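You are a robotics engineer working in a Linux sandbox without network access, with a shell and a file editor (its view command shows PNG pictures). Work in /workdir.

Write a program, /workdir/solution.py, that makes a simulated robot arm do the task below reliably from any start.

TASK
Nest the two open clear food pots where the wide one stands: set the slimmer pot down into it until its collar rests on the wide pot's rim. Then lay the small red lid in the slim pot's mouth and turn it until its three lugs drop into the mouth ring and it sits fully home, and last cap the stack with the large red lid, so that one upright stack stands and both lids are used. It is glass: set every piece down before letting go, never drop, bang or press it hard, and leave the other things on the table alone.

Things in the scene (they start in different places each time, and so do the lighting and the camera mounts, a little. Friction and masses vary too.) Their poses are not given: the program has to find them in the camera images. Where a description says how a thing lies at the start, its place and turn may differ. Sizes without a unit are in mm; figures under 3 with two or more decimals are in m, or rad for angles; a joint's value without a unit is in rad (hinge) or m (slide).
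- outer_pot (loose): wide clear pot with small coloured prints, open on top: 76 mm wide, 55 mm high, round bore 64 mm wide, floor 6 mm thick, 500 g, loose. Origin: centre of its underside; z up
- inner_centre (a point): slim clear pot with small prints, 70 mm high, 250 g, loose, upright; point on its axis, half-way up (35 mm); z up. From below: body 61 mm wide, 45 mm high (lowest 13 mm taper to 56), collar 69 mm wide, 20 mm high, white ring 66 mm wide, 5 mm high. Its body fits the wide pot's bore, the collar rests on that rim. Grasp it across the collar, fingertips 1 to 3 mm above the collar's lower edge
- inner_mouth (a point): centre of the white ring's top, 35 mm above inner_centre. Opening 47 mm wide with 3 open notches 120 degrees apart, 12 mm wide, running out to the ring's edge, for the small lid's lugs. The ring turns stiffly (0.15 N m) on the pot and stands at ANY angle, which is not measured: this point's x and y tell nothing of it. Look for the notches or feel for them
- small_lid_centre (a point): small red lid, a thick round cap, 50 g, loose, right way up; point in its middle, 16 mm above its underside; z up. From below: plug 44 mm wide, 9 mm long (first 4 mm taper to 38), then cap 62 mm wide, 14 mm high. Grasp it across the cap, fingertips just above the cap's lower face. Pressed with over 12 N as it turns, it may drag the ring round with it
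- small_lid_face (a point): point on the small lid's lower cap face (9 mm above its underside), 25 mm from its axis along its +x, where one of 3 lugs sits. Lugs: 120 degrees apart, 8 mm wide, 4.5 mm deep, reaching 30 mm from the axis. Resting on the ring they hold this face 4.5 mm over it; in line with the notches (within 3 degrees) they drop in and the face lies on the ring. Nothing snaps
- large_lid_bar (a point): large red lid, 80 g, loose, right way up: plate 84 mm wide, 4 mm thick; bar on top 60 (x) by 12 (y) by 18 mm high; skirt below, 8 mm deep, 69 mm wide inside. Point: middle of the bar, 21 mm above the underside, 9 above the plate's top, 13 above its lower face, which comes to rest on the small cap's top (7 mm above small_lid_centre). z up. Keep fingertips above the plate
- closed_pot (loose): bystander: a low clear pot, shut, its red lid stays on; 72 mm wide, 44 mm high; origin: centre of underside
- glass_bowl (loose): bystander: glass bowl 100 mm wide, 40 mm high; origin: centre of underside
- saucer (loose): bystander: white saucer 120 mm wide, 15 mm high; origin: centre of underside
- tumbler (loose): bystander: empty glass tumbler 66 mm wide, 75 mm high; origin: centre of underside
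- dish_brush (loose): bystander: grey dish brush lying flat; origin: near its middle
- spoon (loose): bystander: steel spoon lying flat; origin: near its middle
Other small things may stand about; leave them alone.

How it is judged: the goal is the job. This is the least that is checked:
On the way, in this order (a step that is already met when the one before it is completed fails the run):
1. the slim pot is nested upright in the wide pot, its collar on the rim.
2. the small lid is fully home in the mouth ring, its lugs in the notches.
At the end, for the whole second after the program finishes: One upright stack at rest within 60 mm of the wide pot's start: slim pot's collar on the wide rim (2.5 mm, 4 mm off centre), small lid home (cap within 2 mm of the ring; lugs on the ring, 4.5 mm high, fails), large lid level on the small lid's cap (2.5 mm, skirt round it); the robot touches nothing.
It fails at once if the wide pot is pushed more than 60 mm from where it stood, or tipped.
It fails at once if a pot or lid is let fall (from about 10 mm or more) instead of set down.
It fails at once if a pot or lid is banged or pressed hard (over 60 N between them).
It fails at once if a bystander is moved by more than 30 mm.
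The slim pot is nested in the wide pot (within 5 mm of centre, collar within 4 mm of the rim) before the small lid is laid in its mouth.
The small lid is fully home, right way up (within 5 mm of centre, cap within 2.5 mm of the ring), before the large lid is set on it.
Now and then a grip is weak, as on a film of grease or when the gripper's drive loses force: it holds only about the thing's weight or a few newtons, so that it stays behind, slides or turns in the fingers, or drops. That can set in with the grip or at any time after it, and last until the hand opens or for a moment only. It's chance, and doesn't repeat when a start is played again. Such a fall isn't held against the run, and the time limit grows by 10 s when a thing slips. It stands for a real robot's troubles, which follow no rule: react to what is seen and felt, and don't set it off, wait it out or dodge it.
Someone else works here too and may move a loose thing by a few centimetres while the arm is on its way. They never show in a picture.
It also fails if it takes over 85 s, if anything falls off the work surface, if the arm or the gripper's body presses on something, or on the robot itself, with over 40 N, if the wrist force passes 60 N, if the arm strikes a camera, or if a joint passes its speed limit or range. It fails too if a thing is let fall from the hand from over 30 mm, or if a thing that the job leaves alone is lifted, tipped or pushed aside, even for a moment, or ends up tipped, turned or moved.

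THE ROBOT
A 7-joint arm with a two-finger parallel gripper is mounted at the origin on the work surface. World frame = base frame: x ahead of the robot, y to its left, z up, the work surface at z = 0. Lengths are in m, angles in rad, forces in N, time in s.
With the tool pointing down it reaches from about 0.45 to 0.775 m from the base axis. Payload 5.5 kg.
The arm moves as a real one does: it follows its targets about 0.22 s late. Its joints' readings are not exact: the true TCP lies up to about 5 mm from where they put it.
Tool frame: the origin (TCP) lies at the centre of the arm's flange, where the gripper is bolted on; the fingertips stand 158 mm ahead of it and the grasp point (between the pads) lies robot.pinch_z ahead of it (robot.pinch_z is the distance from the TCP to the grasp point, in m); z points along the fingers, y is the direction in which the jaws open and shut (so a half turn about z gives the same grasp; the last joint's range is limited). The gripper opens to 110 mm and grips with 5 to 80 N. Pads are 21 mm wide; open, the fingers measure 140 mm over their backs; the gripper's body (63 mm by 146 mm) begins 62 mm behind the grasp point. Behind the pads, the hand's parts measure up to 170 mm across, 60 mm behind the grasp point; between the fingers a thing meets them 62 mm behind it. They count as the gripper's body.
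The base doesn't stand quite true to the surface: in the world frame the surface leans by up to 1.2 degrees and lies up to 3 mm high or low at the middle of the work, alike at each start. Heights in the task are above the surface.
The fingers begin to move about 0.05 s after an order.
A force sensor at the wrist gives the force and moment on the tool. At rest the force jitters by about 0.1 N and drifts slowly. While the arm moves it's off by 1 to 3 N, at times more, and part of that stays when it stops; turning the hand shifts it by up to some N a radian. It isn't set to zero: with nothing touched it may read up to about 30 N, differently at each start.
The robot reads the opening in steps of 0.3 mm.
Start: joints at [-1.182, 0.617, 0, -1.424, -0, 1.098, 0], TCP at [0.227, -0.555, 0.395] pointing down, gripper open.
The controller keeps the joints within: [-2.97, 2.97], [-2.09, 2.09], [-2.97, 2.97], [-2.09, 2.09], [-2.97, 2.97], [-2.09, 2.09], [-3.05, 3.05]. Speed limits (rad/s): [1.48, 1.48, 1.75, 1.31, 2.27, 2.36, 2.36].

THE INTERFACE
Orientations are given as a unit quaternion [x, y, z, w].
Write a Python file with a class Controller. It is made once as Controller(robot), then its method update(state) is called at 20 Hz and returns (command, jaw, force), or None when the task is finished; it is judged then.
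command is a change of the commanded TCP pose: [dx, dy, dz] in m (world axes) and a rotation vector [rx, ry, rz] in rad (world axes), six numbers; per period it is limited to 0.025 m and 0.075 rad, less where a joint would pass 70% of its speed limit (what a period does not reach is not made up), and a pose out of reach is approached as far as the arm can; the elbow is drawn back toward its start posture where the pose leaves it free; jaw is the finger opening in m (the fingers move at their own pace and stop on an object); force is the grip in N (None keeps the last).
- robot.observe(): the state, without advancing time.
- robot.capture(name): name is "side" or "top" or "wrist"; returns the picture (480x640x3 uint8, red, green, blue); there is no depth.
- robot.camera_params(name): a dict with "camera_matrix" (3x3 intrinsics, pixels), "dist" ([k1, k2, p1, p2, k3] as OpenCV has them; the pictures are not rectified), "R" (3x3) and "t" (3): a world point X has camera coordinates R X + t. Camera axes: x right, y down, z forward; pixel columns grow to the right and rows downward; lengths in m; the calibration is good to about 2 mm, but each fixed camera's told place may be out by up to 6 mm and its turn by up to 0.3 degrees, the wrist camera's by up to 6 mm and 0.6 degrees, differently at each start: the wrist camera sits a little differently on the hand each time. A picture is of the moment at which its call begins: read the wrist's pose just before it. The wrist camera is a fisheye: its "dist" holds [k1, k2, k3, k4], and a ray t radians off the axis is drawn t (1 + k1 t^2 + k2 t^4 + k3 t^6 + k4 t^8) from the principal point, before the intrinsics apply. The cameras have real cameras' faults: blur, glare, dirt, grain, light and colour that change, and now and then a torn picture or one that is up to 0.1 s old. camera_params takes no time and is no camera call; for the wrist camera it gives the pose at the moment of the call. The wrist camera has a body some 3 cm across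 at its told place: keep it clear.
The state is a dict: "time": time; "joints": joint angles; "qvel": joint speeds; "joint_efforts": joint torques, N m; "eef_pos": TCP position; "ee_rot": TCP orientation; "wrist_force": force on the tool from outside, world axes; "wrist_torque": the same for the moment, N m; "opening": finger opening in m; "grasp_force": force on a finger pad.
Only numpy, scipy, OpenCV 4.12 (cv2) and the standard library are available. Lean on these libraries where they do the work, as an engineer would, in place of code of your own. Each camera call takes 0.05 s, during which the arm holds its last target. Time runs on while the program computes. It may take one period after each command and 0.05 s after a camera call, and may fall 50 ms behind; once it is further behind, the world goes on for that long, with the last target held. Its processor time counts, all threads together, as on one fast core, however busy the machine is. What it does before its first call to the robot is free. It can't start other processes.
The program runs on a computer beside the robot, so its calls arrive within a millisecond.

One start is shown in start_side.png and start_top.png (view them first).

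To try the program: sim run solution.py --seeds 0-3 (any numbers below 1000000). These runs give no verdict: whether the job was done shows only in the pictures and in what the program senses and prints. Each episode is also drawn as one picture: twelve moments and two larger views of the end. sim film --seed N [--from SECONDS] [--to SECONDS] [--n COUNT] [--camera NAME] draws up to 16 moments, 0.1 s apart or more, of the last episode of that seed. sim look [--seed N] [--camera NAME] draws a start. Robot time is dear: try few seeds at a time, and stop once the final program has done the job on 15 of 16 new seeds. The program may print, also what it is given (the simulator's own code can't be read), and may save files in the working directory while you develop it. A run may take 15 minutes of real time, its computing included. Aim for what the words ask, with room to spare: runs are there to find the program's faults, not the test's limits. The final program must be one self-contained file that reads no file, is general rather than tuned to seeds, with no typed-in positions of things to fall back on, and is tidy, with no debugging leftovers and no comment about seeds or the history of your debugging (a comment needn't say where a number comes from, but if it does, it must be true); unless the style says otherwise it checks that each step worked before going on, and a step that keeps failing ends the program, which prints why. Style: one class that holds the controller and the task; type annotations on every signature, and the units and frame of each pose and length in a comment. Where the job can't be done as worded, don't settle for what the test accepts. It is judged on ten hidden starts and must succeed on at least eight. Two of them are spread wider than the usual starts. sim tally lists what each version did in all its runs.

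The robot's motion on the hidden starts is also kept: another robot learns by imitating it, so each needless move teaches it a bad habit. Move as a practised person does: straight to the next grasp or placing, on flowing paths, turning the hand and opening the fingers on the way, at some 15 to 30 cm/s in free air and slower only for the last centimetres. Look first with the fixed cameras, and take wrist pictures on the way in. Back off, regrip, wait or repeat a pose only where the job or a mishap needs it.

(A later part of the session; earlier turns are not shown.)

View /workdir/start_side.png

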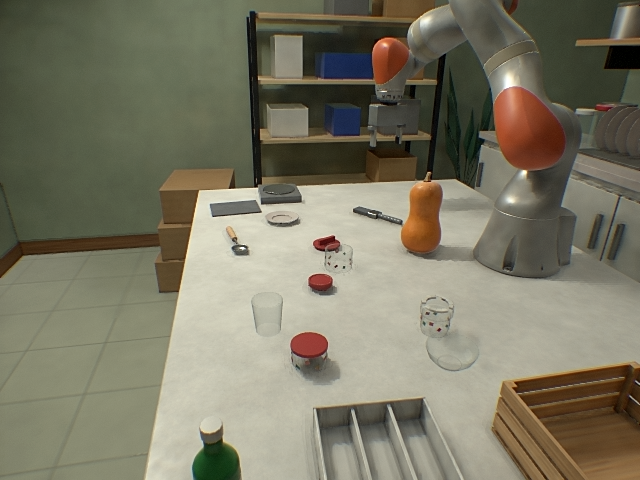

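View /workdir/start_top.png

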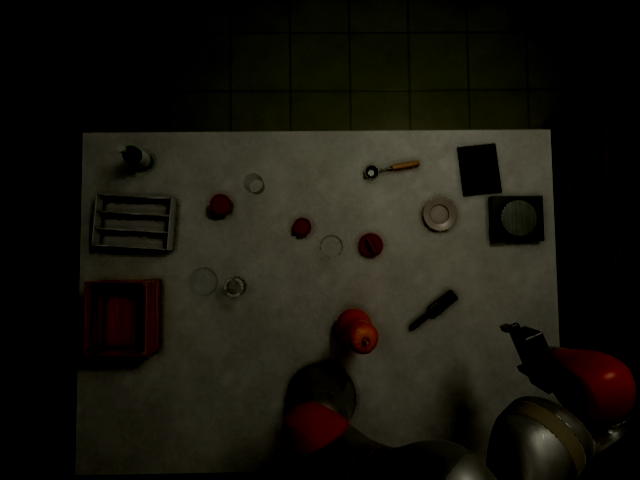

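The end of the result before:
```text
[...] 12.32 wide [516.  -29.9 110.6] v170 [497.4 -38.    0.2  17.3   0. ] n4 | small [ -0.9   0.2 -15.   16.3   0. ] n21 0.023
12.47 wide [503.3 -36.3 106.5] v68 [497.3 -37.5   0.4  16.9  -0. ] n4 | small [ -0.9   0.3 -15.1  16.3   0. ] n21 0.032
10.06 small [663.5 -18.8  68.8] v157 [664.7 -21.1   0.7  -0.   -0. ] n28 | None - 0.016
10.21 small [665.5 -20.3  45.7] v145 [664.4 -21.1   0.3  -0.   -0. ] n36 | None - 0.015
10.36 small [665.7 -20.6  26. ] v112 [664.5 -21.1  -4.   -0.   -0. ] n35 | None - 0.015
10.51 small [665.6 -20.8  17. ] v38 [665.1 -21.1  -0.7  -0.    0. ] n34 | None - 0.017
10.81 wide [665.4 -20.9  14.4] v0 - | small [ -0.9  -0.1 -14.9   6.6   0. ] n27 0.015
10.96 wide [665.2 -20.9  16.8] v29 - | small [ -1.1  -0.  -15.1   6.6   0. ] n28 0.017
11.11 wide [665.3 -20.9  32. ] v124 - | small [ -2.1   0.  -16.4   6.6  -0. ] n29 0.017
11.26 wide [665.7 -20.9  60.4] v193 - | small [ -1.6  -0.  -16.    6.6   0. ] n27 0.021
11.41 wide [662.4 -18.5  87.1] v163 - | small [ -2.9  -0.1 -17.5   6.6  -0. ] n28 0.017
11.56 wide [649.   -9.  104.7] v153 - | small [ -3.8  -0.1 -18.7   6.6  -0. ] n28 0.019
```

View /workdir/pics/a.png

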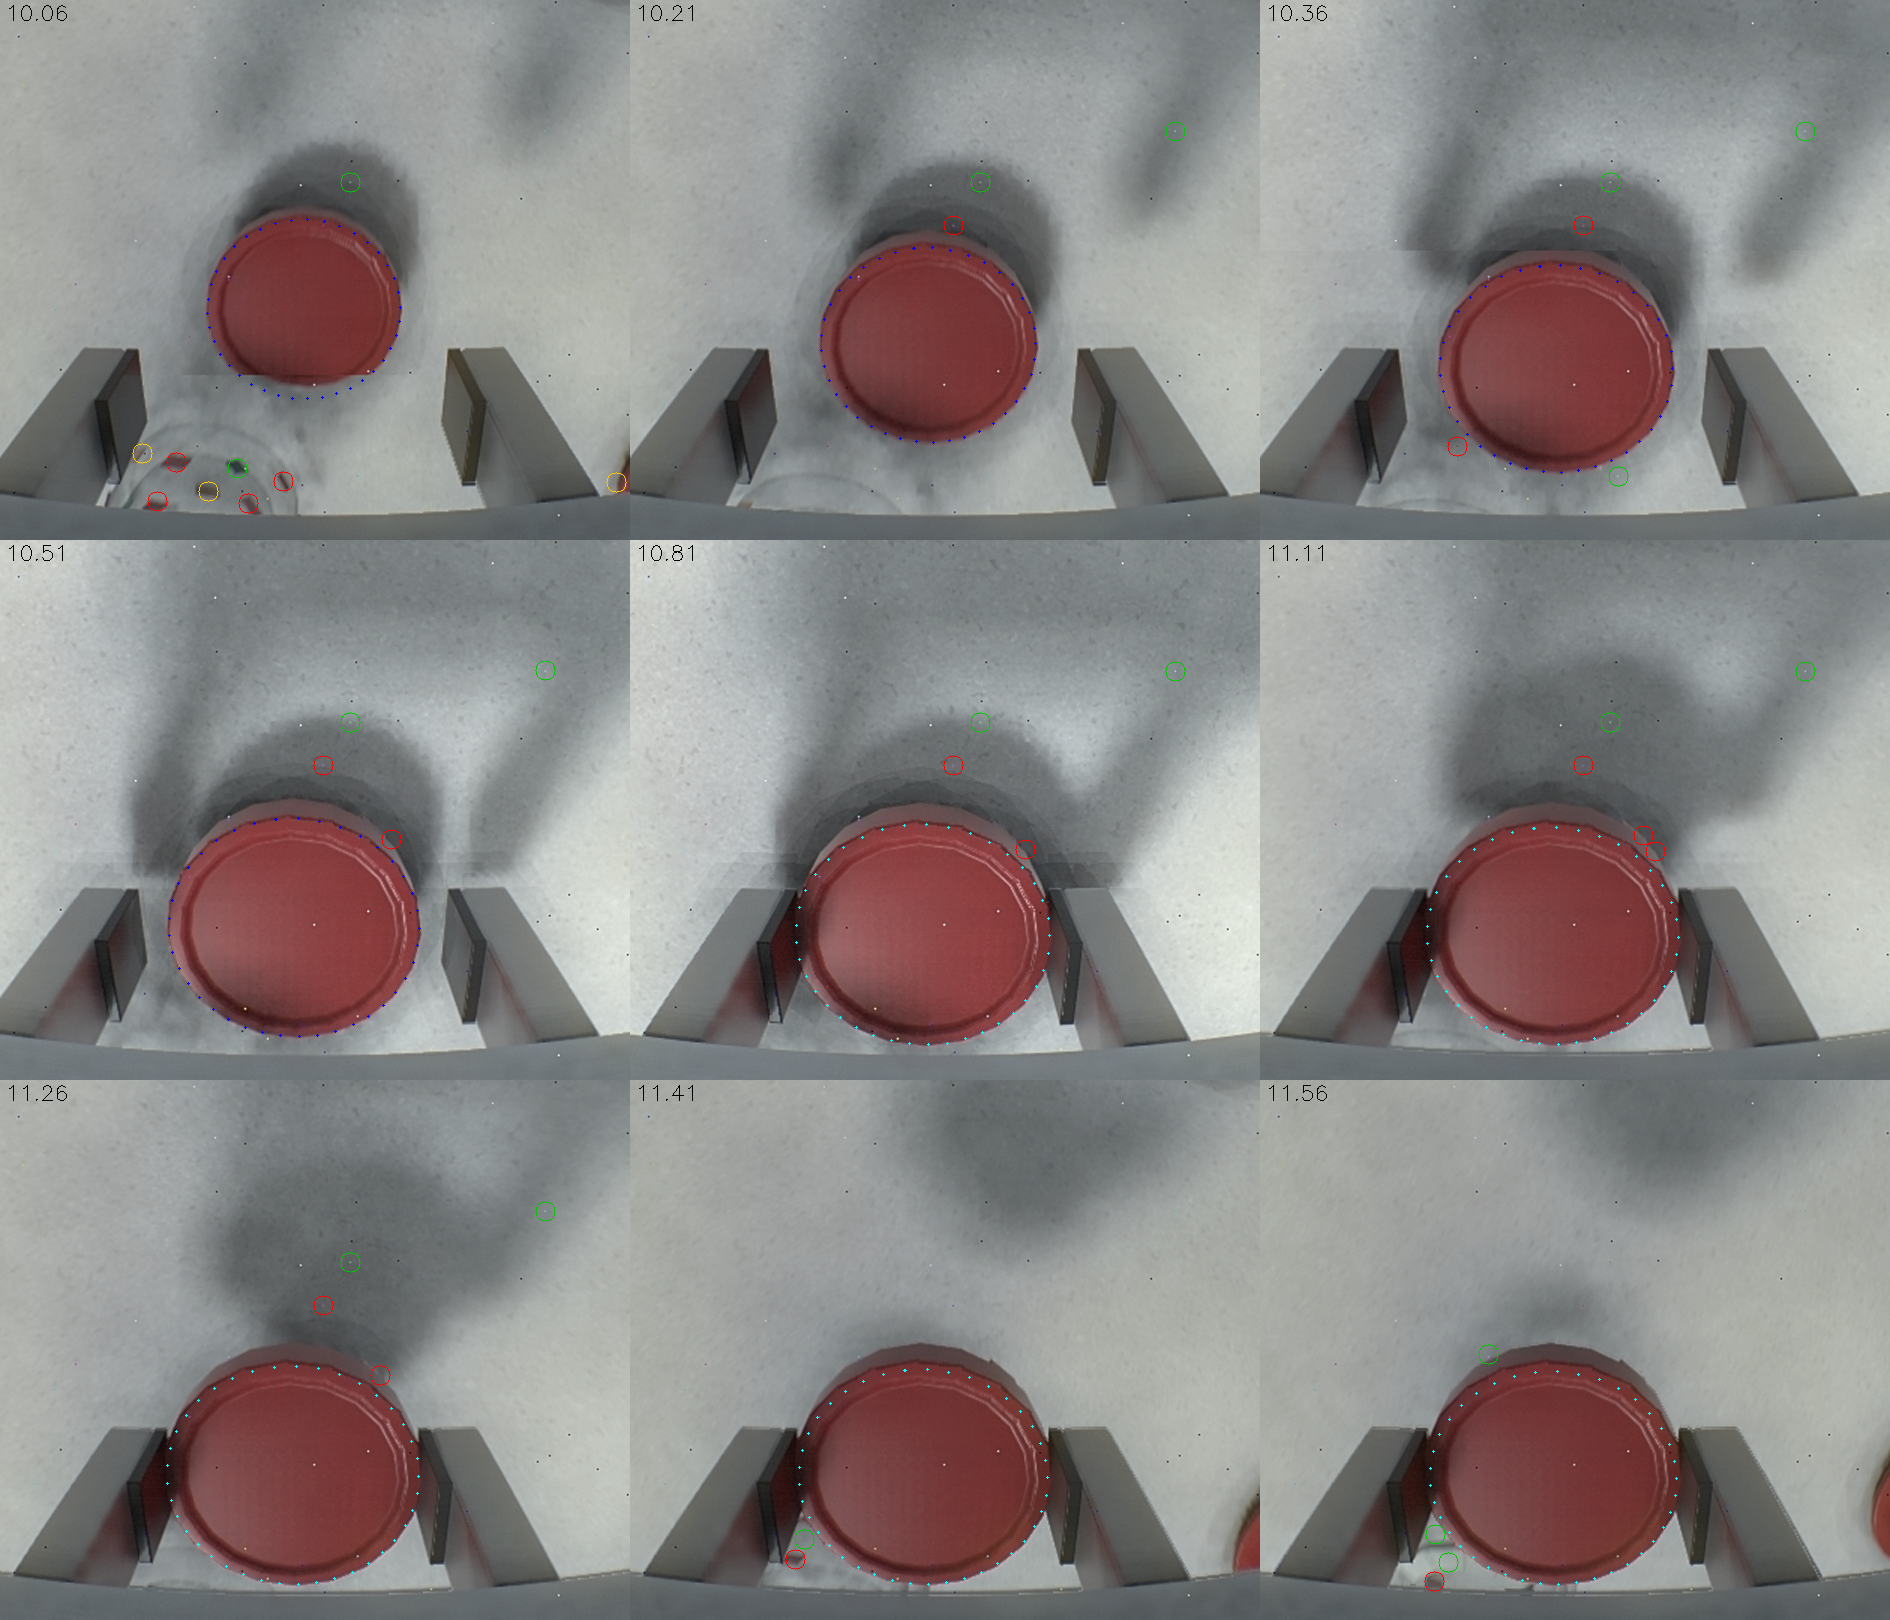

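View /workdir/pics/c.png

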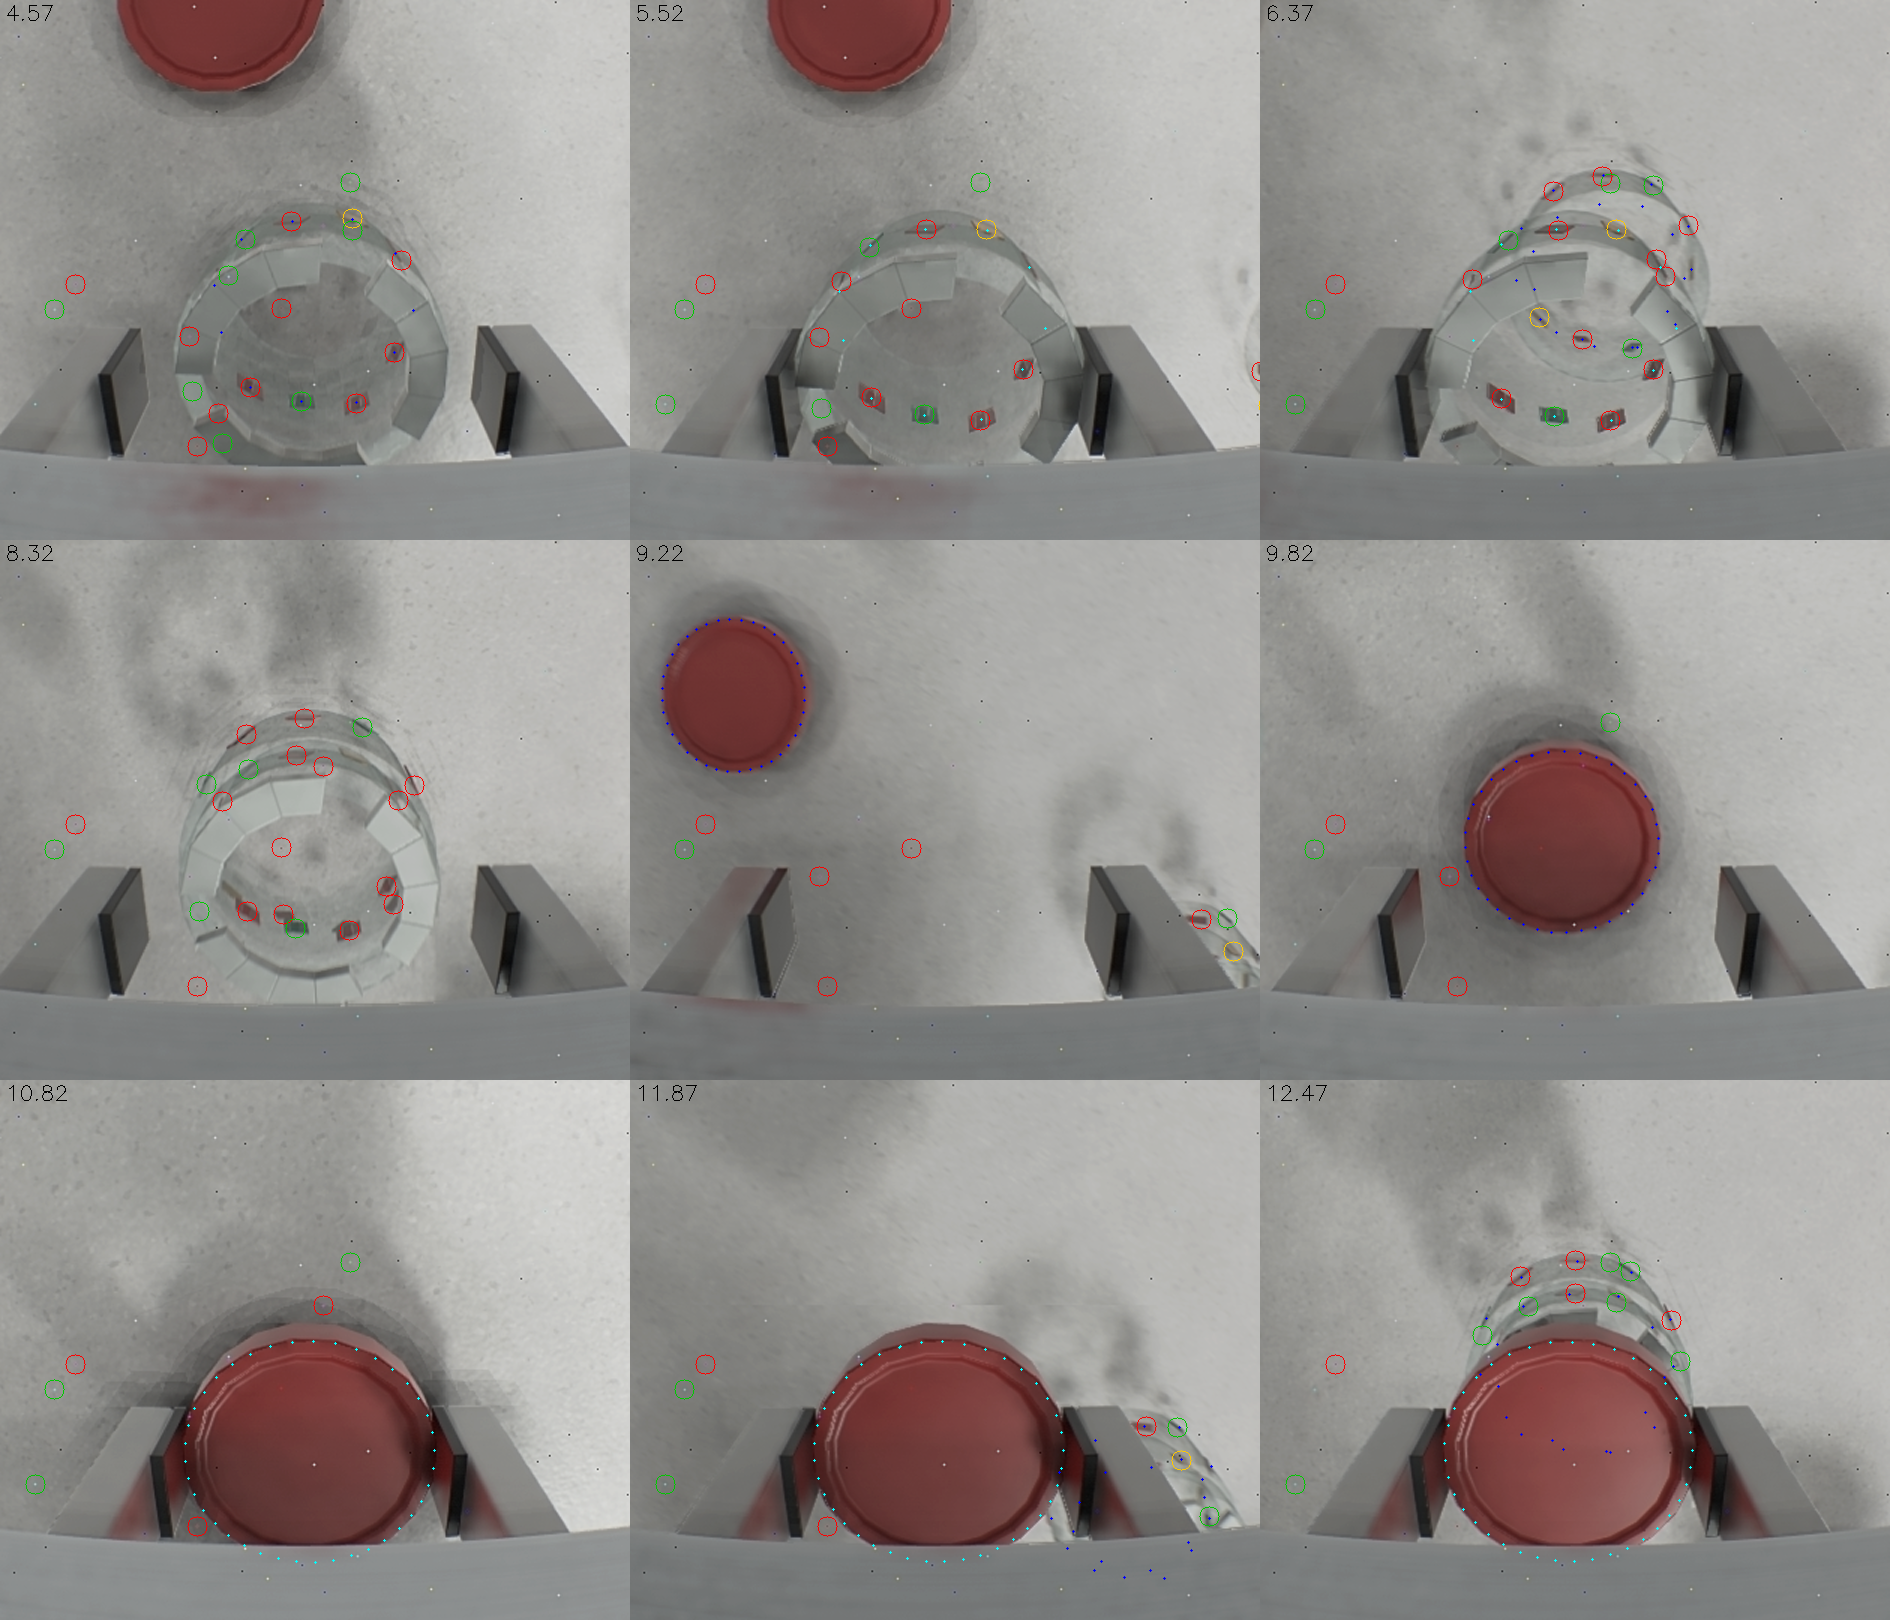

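```bash
cd /workdir; cat > /tmp/e4.py <<'E'
import sys; sys.path.insert(0,'/workdir/dev')
from ed import Ed
e=Ed()
e.fn('_chroma','''
    @staticmethod
    def _chroma(picture: Array) -> SimpleNamespace:
        """Maps of a wrist picture, balanced to the surface's colour.

        red: red minus green. redness and yellowness: red minus green and yellow minus blue, relative
        to the brightness and to the surroundings. spikes: where hot pixels were taken out.
        """
        around = np.array([[1, 1, 1], [1, 0, 1], [1, 1, 1]], np.uint8)
        clean = cv2.min(cv2.max(picture, cv2.erode(picture, around)), cv2.dilate(picture, around))
        spikes = cv2.dilate(cv2.cvtColor(cv2.absdiff(picture, clean), cv2.COLOR_RGB2GRAY), np.ones((3, 3), np.uint8)) > 10
        coarse = cv2.resize(clean, (80, 60), interpolation=cv2.INTER_AREA)
        white = np.median(coarse[:42].reshape(-1, 3), 0) + 1
        red, green, blue = cv2.split(cv2.transform(clean.astype(np.float32), np.diag(1 / white)))
        light = (red + green + blue) / 3 + 0.28

        def without_cast(chroma: Array) -> Array:
            cast = cv2.resize(chroma, (40, 30), interpolation=cv2.INTER_AREA)
            cast = cv2.medianBlur(np.where(np.abs(cast) < 0.04, cast, 0).astype(np.float32), 5)
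            return chroma - cv2.resize(cast, (640, 480))

        redness = without_cast((red - green) / light)
        return SimpleNamespace(red=redness * light, redness=redness, spikes=spikes,
                               yellowness=without_cast(((red + green) / 2 - blue) / light))
''')
e.fn('_red_outlines','''
    @staticmethod
    def _red_outlines(maps: SimpleNamespace, hidden: Array) -> list[Array]:
        """The pixels on the free outline of each large red patch, where its red has fallen to half."""
        near = cv2.getStructuringElement(cv2.MORPH_ELLIPSE, (7, 7))
        tinted = (maps.redness > 0.035).astype(np.uint8)
        red = (tinted & (maps.red > 0.5 * cv2.dilate(maps.red, near)) | cv2.erode(tinted, near)) & (hidden == 0)
        red = cv2.morphologyEx(red, cv2.MORPH_OPEN, near)
        blocked = cv2.dilate(hidden, near)
        outlines = [line[:, 0] for line in cv2.findContours(red, cv2.RETR_EXTERNAL, cv2.CHAIN_APPROX_NONE)[0]]
        outlines = [line[blocked[line[:, 1], line[:, 0]] == 0] for line in outlines]
        return [line[::2] for line in outlines if len(line) > 80]
''')
e.r('''    def _print_blobs(redness: Array, yellowness: Array, hidden: Array) -> Array:
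        """Small coloured patches as rows of column, row (pixels) and colour."""
''','''    def _print_blobs(maps: SimpleNamespace, hidden: Array) -> Array:
        """Small coloured patches as rows of column, row (pixels) and colour."""
        redness = maps.redness
''')
e.r("np.sum(weight * yellowness[window])","np.sum(weight * maps.yellowness[window])")
e.r('''                    blobs.append((x + column, y + row, GREEN if sign < 0 else YELLOW if yellow else RED))''','''                    if area > 50 or not maps.spikes[round(y + row), round(x + column)]:
                        blobs.append((x + column, y + row, GREEN if sign < 0 else YELLOW if yellow else RED))''')
e.r("(redness > 0.12).astype(np.uint8), cv2.MORPH_OPEN, np.ones((19, 19)","(redness > 0.06).astype(np.uint8), cv2.MORPH_OPEN, np.ones((23, 23)")
e.r("cv2.MORPH_ELLIPSE, (11, 11)","cv2.MORPH_ELLIPSE, (9, 9)")
e.fn('_look','''
    def _look(self) -> None:
        """Take a wrist picture and update the held piece and the watched ones."""
        picture = self.robot.capture("wrist")
        camera = self._moved(self.eye, self.R, self.pos)
        maps, hidden = self._chroma(picture), self._hand_mask()
        names = {*self.watch, self.held}
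        blobs = self._print_blobs(maps, hidden) if names & set(PRINTS) else None
        outlines = self._red_outlines(maps, hidden) if names & set(DISCS) else None

        def find(piece: Piece, view: Camera, prior: Array, doubt: Array, radius: float) -> Array | None:
            nonlocal blobs
            if piece.name in DISCS:
                return self._fit_disc(piece.name, view, outlines, prior, doubt, radius)
            fit = self._fit_prints(piece, view, blobs, prior, doubt, radius)
            if fit is None:
                return None
            blobs = np.delete(blobs, fit.used, 0)
            return fit.pose

        if self.held:
            doubt = np.array([0.003, 0.001, 0.006, 0.2, 0.01 if self.held in PRINTS else 1e-4])
            pose = find(self.pieces[self.held], self.eye, np.r_[self.offset, self.held_yaw, self.lean], doubt, 0.012)
            if pose is not None:
                self.offsets.append(pose[:3])
                self.offset, self.held_seen = np.median(self.offsets, 0), self.time
                self.held_yaw, self.lean = pose[3:]
        for name in self.watch:
            piece = self.pieces[name]
            doubt = np.array([0.05, 0.05, piece.slack, 1.0, 1e-4])
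            pose = find(piece, camera, np.r_[piece.pos[:2], piece.level, piece.yaw, 0.0], doubt, 0.075)
            if pose is not None:
                if name == "large":
                    pose[3] = self._bar_yaw(picture[..., 0].astype(np.float32), camera, pose[:3], hidden)
                self._note_sighting(piece, pose, np.linalg.norm(pose[:3] - camera.centre))
''')
e.r("                  radius: float) -> SimpleNamespace | None:\n        \"\"\"A lid's","                  radius: float) -> Array | None:\n        \"\"\"A lid's")
e.r("        return SimpleNamespace(pose=pose, used=sectors)","        return pose")
e.r("self.watch: str | None = None  # the piece that the wrist camera follows","self.watch: list[str] = []  # the pieces that the wrist camera follows")
e.r("looked = self.watch is not None and self.look_in <= 0","looked = bool(self.watch) and self.look_in <= 0")
e.r("(self.watch is not None and self.look_in <= 0))","(bool(self.watch) and self.look_in <= 0))")
e.s=e.s.replace("self.watch = None","self.watch = []")
e.r("        self.watch = target\n","")
e.r("            self.look_every = 4 if away > 0.15 else 2\n","""            settling = aligned and not self.held and self.ref[2] < goal[2] + 0.002
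            self.watch = [target] if target and not settling and (self.held or away < 0.25) else []
            self.look_every = 4 if away > 0.15 else 2
""")
e.r("aligned = away < margin and (not target or self._is_confirmed(target, age))","""clear = not self.held or self.ref[2] > goal[2] + 0.003
                aligned = clear and away < margin and (not target or self._is_confirmed(target, margin, age))""")
e.r("def _is_confirmed(self, name: str, age: float)","def _is_confirmed(self, name: str, margin: float, age: float)")
e.r("is known closely, and","is known well within margin (m), and")
e.r("piece.doubt < 0.0013 and","piece.doubt < 0.8 * margin and")
e.r("doubt = 0.015 * distance**2 + 0.012 * speed  # m","doubt = 0.015 * distance**2 + 0.012 * np.linalg.norm(drift * [1.0, 1.0, 0.4])  # m")
e.fn('_open','''
    def _open(self, name: str) -> Steps:
        """Open the jaws and take a fresh look at the piece, which may have left them already, and the pots under it."""
        piece, wide, move = self.pieces[name], self.pieces["wide"], MOVES[name]
        if self.held:
            piece.pos, piece.yaw = self.pos + self.R @ self.offset, self.held_yaw + self.yaw
        on_stack = np.linalg.norm(piece.pos[:2] - wide.pos[:2]) < 0.02
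        if self.held and not self._is_gripped():
            piece.pos[2] = wide.level + (move.seat if on_stack else 0.0)
        piece.level, piece.doubt, piece.sightings = piece.pos[2], 0.01, 0
        pots = [pot for pot in PRINTS if on_stack and pot != name and name != "large"]
        if pots:
            wide.prints, wide.colours = wide.prints[:11], wide.colours[:11]
        for pot in pots:
            self.pieces[pot].doubt = 0.002
        self.held, self.watch, self.jaw = None, [], move.opening
        rest, start = self.ref + 0.1 * self.ref_rate, self.time
        while self.time < start + 1.0 and (self.opening < self.jaw - 0.003 or piece.sightings < 2):
            if self.opening > move.width + 0.002 and np.linalg.norm(self.velocity) < 0.03:
                self.watch, self.look_every = [name, *pots], 1
            yield from self._steer(rest)
''')
e.fn('_check_seated','''
    def _check_seated(self, name: str, felt: bool = False) -> bool:
        """Judge the pictures taken on letting go, and make a seated piece part of the stack.

        felt: whether the hand followed the small lid's lugs down into the notches.
        """
        piece, slim, wide = self.pieces[name], self.pieces["slim"], self.pieces["wide"]
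        if not piece.sightings:
            return self._fail("it is not seen on the stack")
        error = piece.pos - wide.pos - np.r_[self.top, MOVES[name].seat]  # m, table frame
        print("DBG seated", name, error * 1e3, piece.sightings, np.degrees([slim.yaw, wide.yaw]), slim.sightings)
        if not -0.004 < error[2] < (0.002 if name == "small" and not felt else 0.0032) or np.linalg.norm(error[:2]) > 0.005:
            return self._fail(f"it lies {np.round(1000 * error, 1)} mm from its seat")
        self.top = piece.pos[:2] - wide.pos[:2]
        if name == "slim":
            wide.pos[2] = wide.level = slim.pos[2] - MOVES["slim"].seat
            wide.slack = slim.slack = 0.0005
            slim.level = slim.pos[2]
        # From here on the prints of both pots show where the stack stands.
        nested = (slim.prints @ self._turn(slim.yaw).T + slim.pos - wide.pos) @ self._turn(wide.yaw)
        wide.prints, wide.colours = np.r_[wide.prints[:11], nested], np.tile(PRINT_COLOURS, 2)
        return True
''')
e.r('''            if name == "small" and self.pos[2] > seat + 0.4 * LUG_DEPTH:
                yield from self._turn_home(zero)
''','''            felt = False
            if name == "small" and self.pos[2] > seat + 0.4 * LUG_DEPTH:
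                felt = yield from self._turn_home(zero)
''')
e.r("            return self._check_seated(name)\n","            return self._check_seated(name, felt)\n")
e.r('''                self.trouble = "it catches on the rim"
''','''                self.trouble, wide.doubt, wide.sightings = "it catches on the rim", 0.01, 0
''')
e.r('''            cruise = max(0.085, move.entry + 0.02) - self.offset[2]
            if not in_stack and not (yield from self._travel("wide", aim, 0.005, cruise)):''','''            if not in_stack and not (yield from self._travel("wide", aim, 0.005, self._carry_height(name))):''')
e.r("max(self.ref[2], aim()[2] + 0.08))","self._carry_height(name))")
e.r('''    def _carry_yaw(self)''','''    def _carry_height(self, name: str) -> float:
        """The fingertips' height (m, table frame) that takes the held piece over the stack and the tumbler."""
        return max(0.085, MOVES[name].entry + 0.02) - self.offset[2]

    def _carry_yaw(self)''')
e.r('''until its lugs drop. zero: N read with nothing touched."""''','''until its lugs drop, and follow them down.

        zero is the force (N) read with nothing touched. Returns whether the lugs went in.
        """''')
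e.r("lead(self.yaw + 0.04 * way, self.ref[2])","lead(self.yaw + 0.07 * way, self.ref[2])  # on to the middle of the notches")
e.r("yield from self._lower(ring, ring - LUG_DEPTH - 0.0015)","yield from self._lower(ring, ring - LUG_DEPTH - 0.0015, 4.5)")
e.r('''                    return
                rate, since''','''                    return True
                rate, since''')
e.r("self.time > since + 0.25","self.time > since + 0.33")
e.r("* 7e-5 * self.dt)\n            yield\n","* 1e-4 * self.dt)\n            yield\n        return False\n")
e.r("def _lower(self, expected: float, limit: float)","def _lower(self, expected: float, limit: float, touch: float = 2.2)")
e.r("until it feels a contact, expected","until it feels a contact of touch (N), expected")
e.r("(2.2 if abs","(touch if abs")
e.r('''        while self.squeeze < 0.5 * move.grip and self.time < start + 0.6:
            yield
''','''        while self.squeeze < 0.7 * move.grip and self.time < start + 0.5:
            yield
        squeeze = self.squeeze
''')
e.r('''        if abs(width - move.width) > 0.004:
            yield from self._open(name)
            return self._fail(f"the jaws closed to {1000 * width:.0f} mm")''','''        if abs(width - move.width) > 0.004 or squeeze < 0.7 * move.grip:
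            yield from self._open(name)
            return self._fail(f"the jaws closed to {1000 * width:.0f} mm with {squeeze:.0f} N")''')
e.r("        squeeze = self.squeeze\n        width = self.opening\n","        width, squeeze = self.opening, self.squeeze\n")
e.save()
r=Ed('/workdir/dev/rec.py')
r.r("s.dbg_held=s.dbg_fit=None; t=time","s.fits=[]; t=time")
r.r("fit=s.dbg_fit,hfit=s.dbg_held,","fits=s.fits,post={k:(p.pos.copy(),p.doubt) for k,p in s.pieces.items()},")
r.r("    def update(s,st):","""    def _fit_disc(s,n,cam,*a):
        p=super()._fit_disc(n,cam,*a); s.fits.append((n,cam is s.eye,p,0)); return p
    def _fit_prints(s,pc,cam,*a):
        f=super()._fit_prints(pc,cam,*a); s.fits.append((pc.name,cam is s.eye,f and f.pose,f and len(f.used))); return f
    def update(s,st):""")
r.save()
E
python3 /tmp/e4.py
cat > dev/lidcal.py <<'E'
import sys; sys.path.insert(0,'dev')
from show import *
# refit lids in recorded frames: standing (slow, close), held, and on the stack
for sd in sys.argv[1:]:
    D=load(sd); c=S.Controller(None); c.eye=D['eye']; R={}
    for d in D['ims']:
        if 'watch' not in d: continue
        w=d['watch'] if isinstance(d['watch'],list) else [d['watch']]
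        for n in ('small','large'):
            held=d['held']==n
            if not held and not (n in w and np.linalg.norm(d['vel'])<.05): continue
            c.opening=d['opening']; O=c._red_outlines(c._chroma(np.load(d['file'])),c._hand_mask()); P=d['pieces'][n]
            if held: p=c._fit_disc(n,c.eye,O,np.r_[d['offset'],0,0],np.array([.003,.001,.006,.2,1e-4]),.012); key=(n,'held')
            else: p=c._fit_disc(n,c._moved(c.eye,d['R'],d['pos']),O,np.r_[P['pos'][:2],P['level'],0,0],np.array([.05,.05,.004,1,1e-4]),.075); key=(n,'stack' if P['level']>.04 else 'table')
            R.setdefault(key,[]).append(np.r_[p[:3],d['pos'][2]]*1e3 if p is not None else np.full(4,np.nan))
    for k,v in R.items():
        v=np.array(v); print(sd,k,len(v),'miss',np.isnan(v[:,0]).sum(),'z',v[:14,2],*(('x',v[:14,0]) if k[1]=='held' else ('tips',v[:14,3])))
    L=D['log']; print('   weak:',[(round(l['time'],1),l['held'],round(l['grasp_force'],1)) for a,l in zip(L,L[1:]) if l['held'] and abs(l['grasp_force']-a['grasp_force'])>1 and l['grasp_force']<14.5])
E
python3 dev/lidcal.py 0 1 2 3 4
```

```text
0 ('small', 'table') 4 miss 0 z [1.  3.5 1.1 1. ] tips [59.  62.9 15.4 13.5]
0 ('small', 'held') 12 miss 0 z [-11.2 -11.3 -11.5 -11.7 -12.1 -12.  -11.8 -11.6 -11.6 -11.4 -11.4 -11.4] x [1.1 1.1 1.1 1.  0.6 0.6 0.7 0.9 0.9 1.  1.  1. ]
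0 ('small', 'stack') 2 miss 0 z [71.7 71.8] tips [82.8 83. ]
0 ('large', 'table') 8 miss 1 z [ nan -0.5 -0.2 -1.6 -0.1 -0.1  0.5  0.4] tips [  nan 112.2 107.2 101.2  95.3  89.7  21.3  19.1]
0 ('large', 'held') 30 miss 0 z [-17.8 -18.2 -18.4 -17.8 -17.3 -17.6 -16.9 -16.9 -18.1 -18.  -18.3 -18.3 -18.2 -18.3] x [-0.3 -0.3 -0.5 -0.6 -0.5 -0.5 -0.4 -0.4 -0.6 -0.5 -0.6 -0.5 -0.5 -0.5]
0 ('large', 'stack') 2 miss 0 z [85.4 85.4] tips [103.3 103.5]
   weak: []
1 ('small', 'table') 13 miss 0 z [0.7 0.5 1.3 1.4 1.5 1.5 1.6 1.5 1.5 1.6 1.6 1.5 1.5] tips [58.2 17.  14.1 14.2 14.3 12.6 12.8 15.  15.1 15.2 13.6 12.4 12.6]
1 ('small', 'held') 39 miss 0 z [-12.7 -12.9 -13.  -13.2 -13.5 -13.9 -11.5 -11.5 -11.5 -11.9 -12.  -12.3 -12.2 -11.2] x [0.9 0.9 0.8 0.7 0.5 0.3 1.2 1.2 1.3 1.  0.8 0.7 0.8 1.3]
1 ('small', 'stack') 2 miss 0 z [76.4 76.5] tips [88.9 89.1]
1 ('large', 'table') 7 miss 1 z [nan 0.8 0.9 0.6 0.2 0.7 0.8] tips [ nan 20.1 27.4 28.7 29.6 62.8 20.3]
1 ('large', 'held') 24 miss 0 z [-17.6 -17.7 -18.2 -18.2 -18.1 -17.9 -17.8 -17.9 -18.1 -18.1 -18.1 -17.3 -17.7 -17.8] x [-0.5 -0.5 -0.7 -0.7 -0.7 -0.7 -0.7 -0.7 -0.7 -0.7 -0.6 -0.3 -0.3 -0.4]
1 ('large', 'stack') 10 miss 0 z [73.7 75.4 73.8 75.2 74.9 74.6 74.8 74.7 74.7 74.9] tips [100.4 100.4 100.4  98.2  97.4  97.4  97.4  97.4  97.4  97.4]
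   weak: [(23.3, 'small', 5.0)]
2 ('small', 'table') 4 miss 1 z [nan 0.9 1.4 1.3] tips [ nan 16.9 15.6 14.8]
2 ('small', 'held') 10 miss 0 z [-11.7 -11.9 -12.2 -11.9 -11.9 -12.  -12.1 -12.1 -12.  -11.8] x [1.7 1.7 1.5 1.6 1.6 1.6 1.6 1.6 1.7 1.7]
2 ('small', 'stack') 2 miss 0 z [71.9 72.1] tips [83.7 83.9]
2 ('large', 'table') 1 miss 0 z [-1.] tips [84.]
2 ('large', 'held') 9 miss 0 z [-17.1 -17.1 -17.2 -17.4 -16.5 -16.3 -15.2 -15.8 -17.2] x [-0.1 -0.1 -0.2 -0.3 -0.1 -0.   0.2  0.1 -0.2]
2 ('large', 'stack') 2 miss 0 z [85.8 85.9] tips [102.6 102.8]
   weak: []
3 ('small', 'table') 5 miss 1 z [nan 1.8 1.6 1.4 1.6] tips [ nan 19.1 17.8 16.8 15.6]
3 ('small', 'held') 10 miss 0 z [-12.9 -12.9 -13.4 -13.3 -13.2 -13.2 -13.1 -13.3 -13.4 -13.1] x [0.6 0.6 0.4 0.4 0.4 0.4 0.5 0.5 0.4 0.5]
3 ('small', 'stack') 2 miss 0 z [71.4 71.5] tips [84.7 84.9]
3 ('large', 'table') 3 miss 1 z [nan 0.8 1.1] tips [ nan 38.1 20.6]
3 ('large', 'held') 12 miss 0 z [-18.  -18.1 -18.5 -18.6 -18.  -17.8 -17.7 -17.5 -17.7 -17.7 -18.  -18.2] x [-0.3 -0.3 -0.5 -0.6 -0.5 -0.5 -0.5 -0.5 -0.5 -0.6 -0.7 -0.7]
3 ('large', 'stack') 2 miss 0 z [85.6 85.8] tips [103.8 103.9]
   weak: []
4 ('small', 'table') 2 miss 1 z [nan 1.5] tips [ nan 15.5]
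4 ('small', 'held') 11 miss 0 z [-12.  -12.  -12.7 -12.7 -12.5 -12.6 -12.5 -12.5 -12.2 -12.5 -12.4] x [1.1 1.2 0.8 0.9 0.9 0.8 0.8 0.8 0.9 0.8 0.9]
4 ('small', 'stack') 6 miss 0 z [76.  76.1 75.3 75.5 73.2 73.4] tips [82.7 82.6 82.6 85.5 85.8 85.7]
4 ('large', 'table') 2 miss 1 z [nan 0.6] tips [ nan 21.4]
4 ('large', 'held') 10 miss 0 z [-19.4 -19.7 -19.9 -20.1 -19.6 -19.5 -19.4 -19.6 -19.5 -19.9] x [-1.6 -1.5 -1.7 -1.8 -1.8 -1.8 -1.7 -1.7 -1.7 -1.9]
4 ('large', 'stack') 2 miss 0 z [85.4 85.5] tips [105.3 105.5]
   weak: [(10.8, 'small', 11.9), (10.9, 'small', 7.0)]
```

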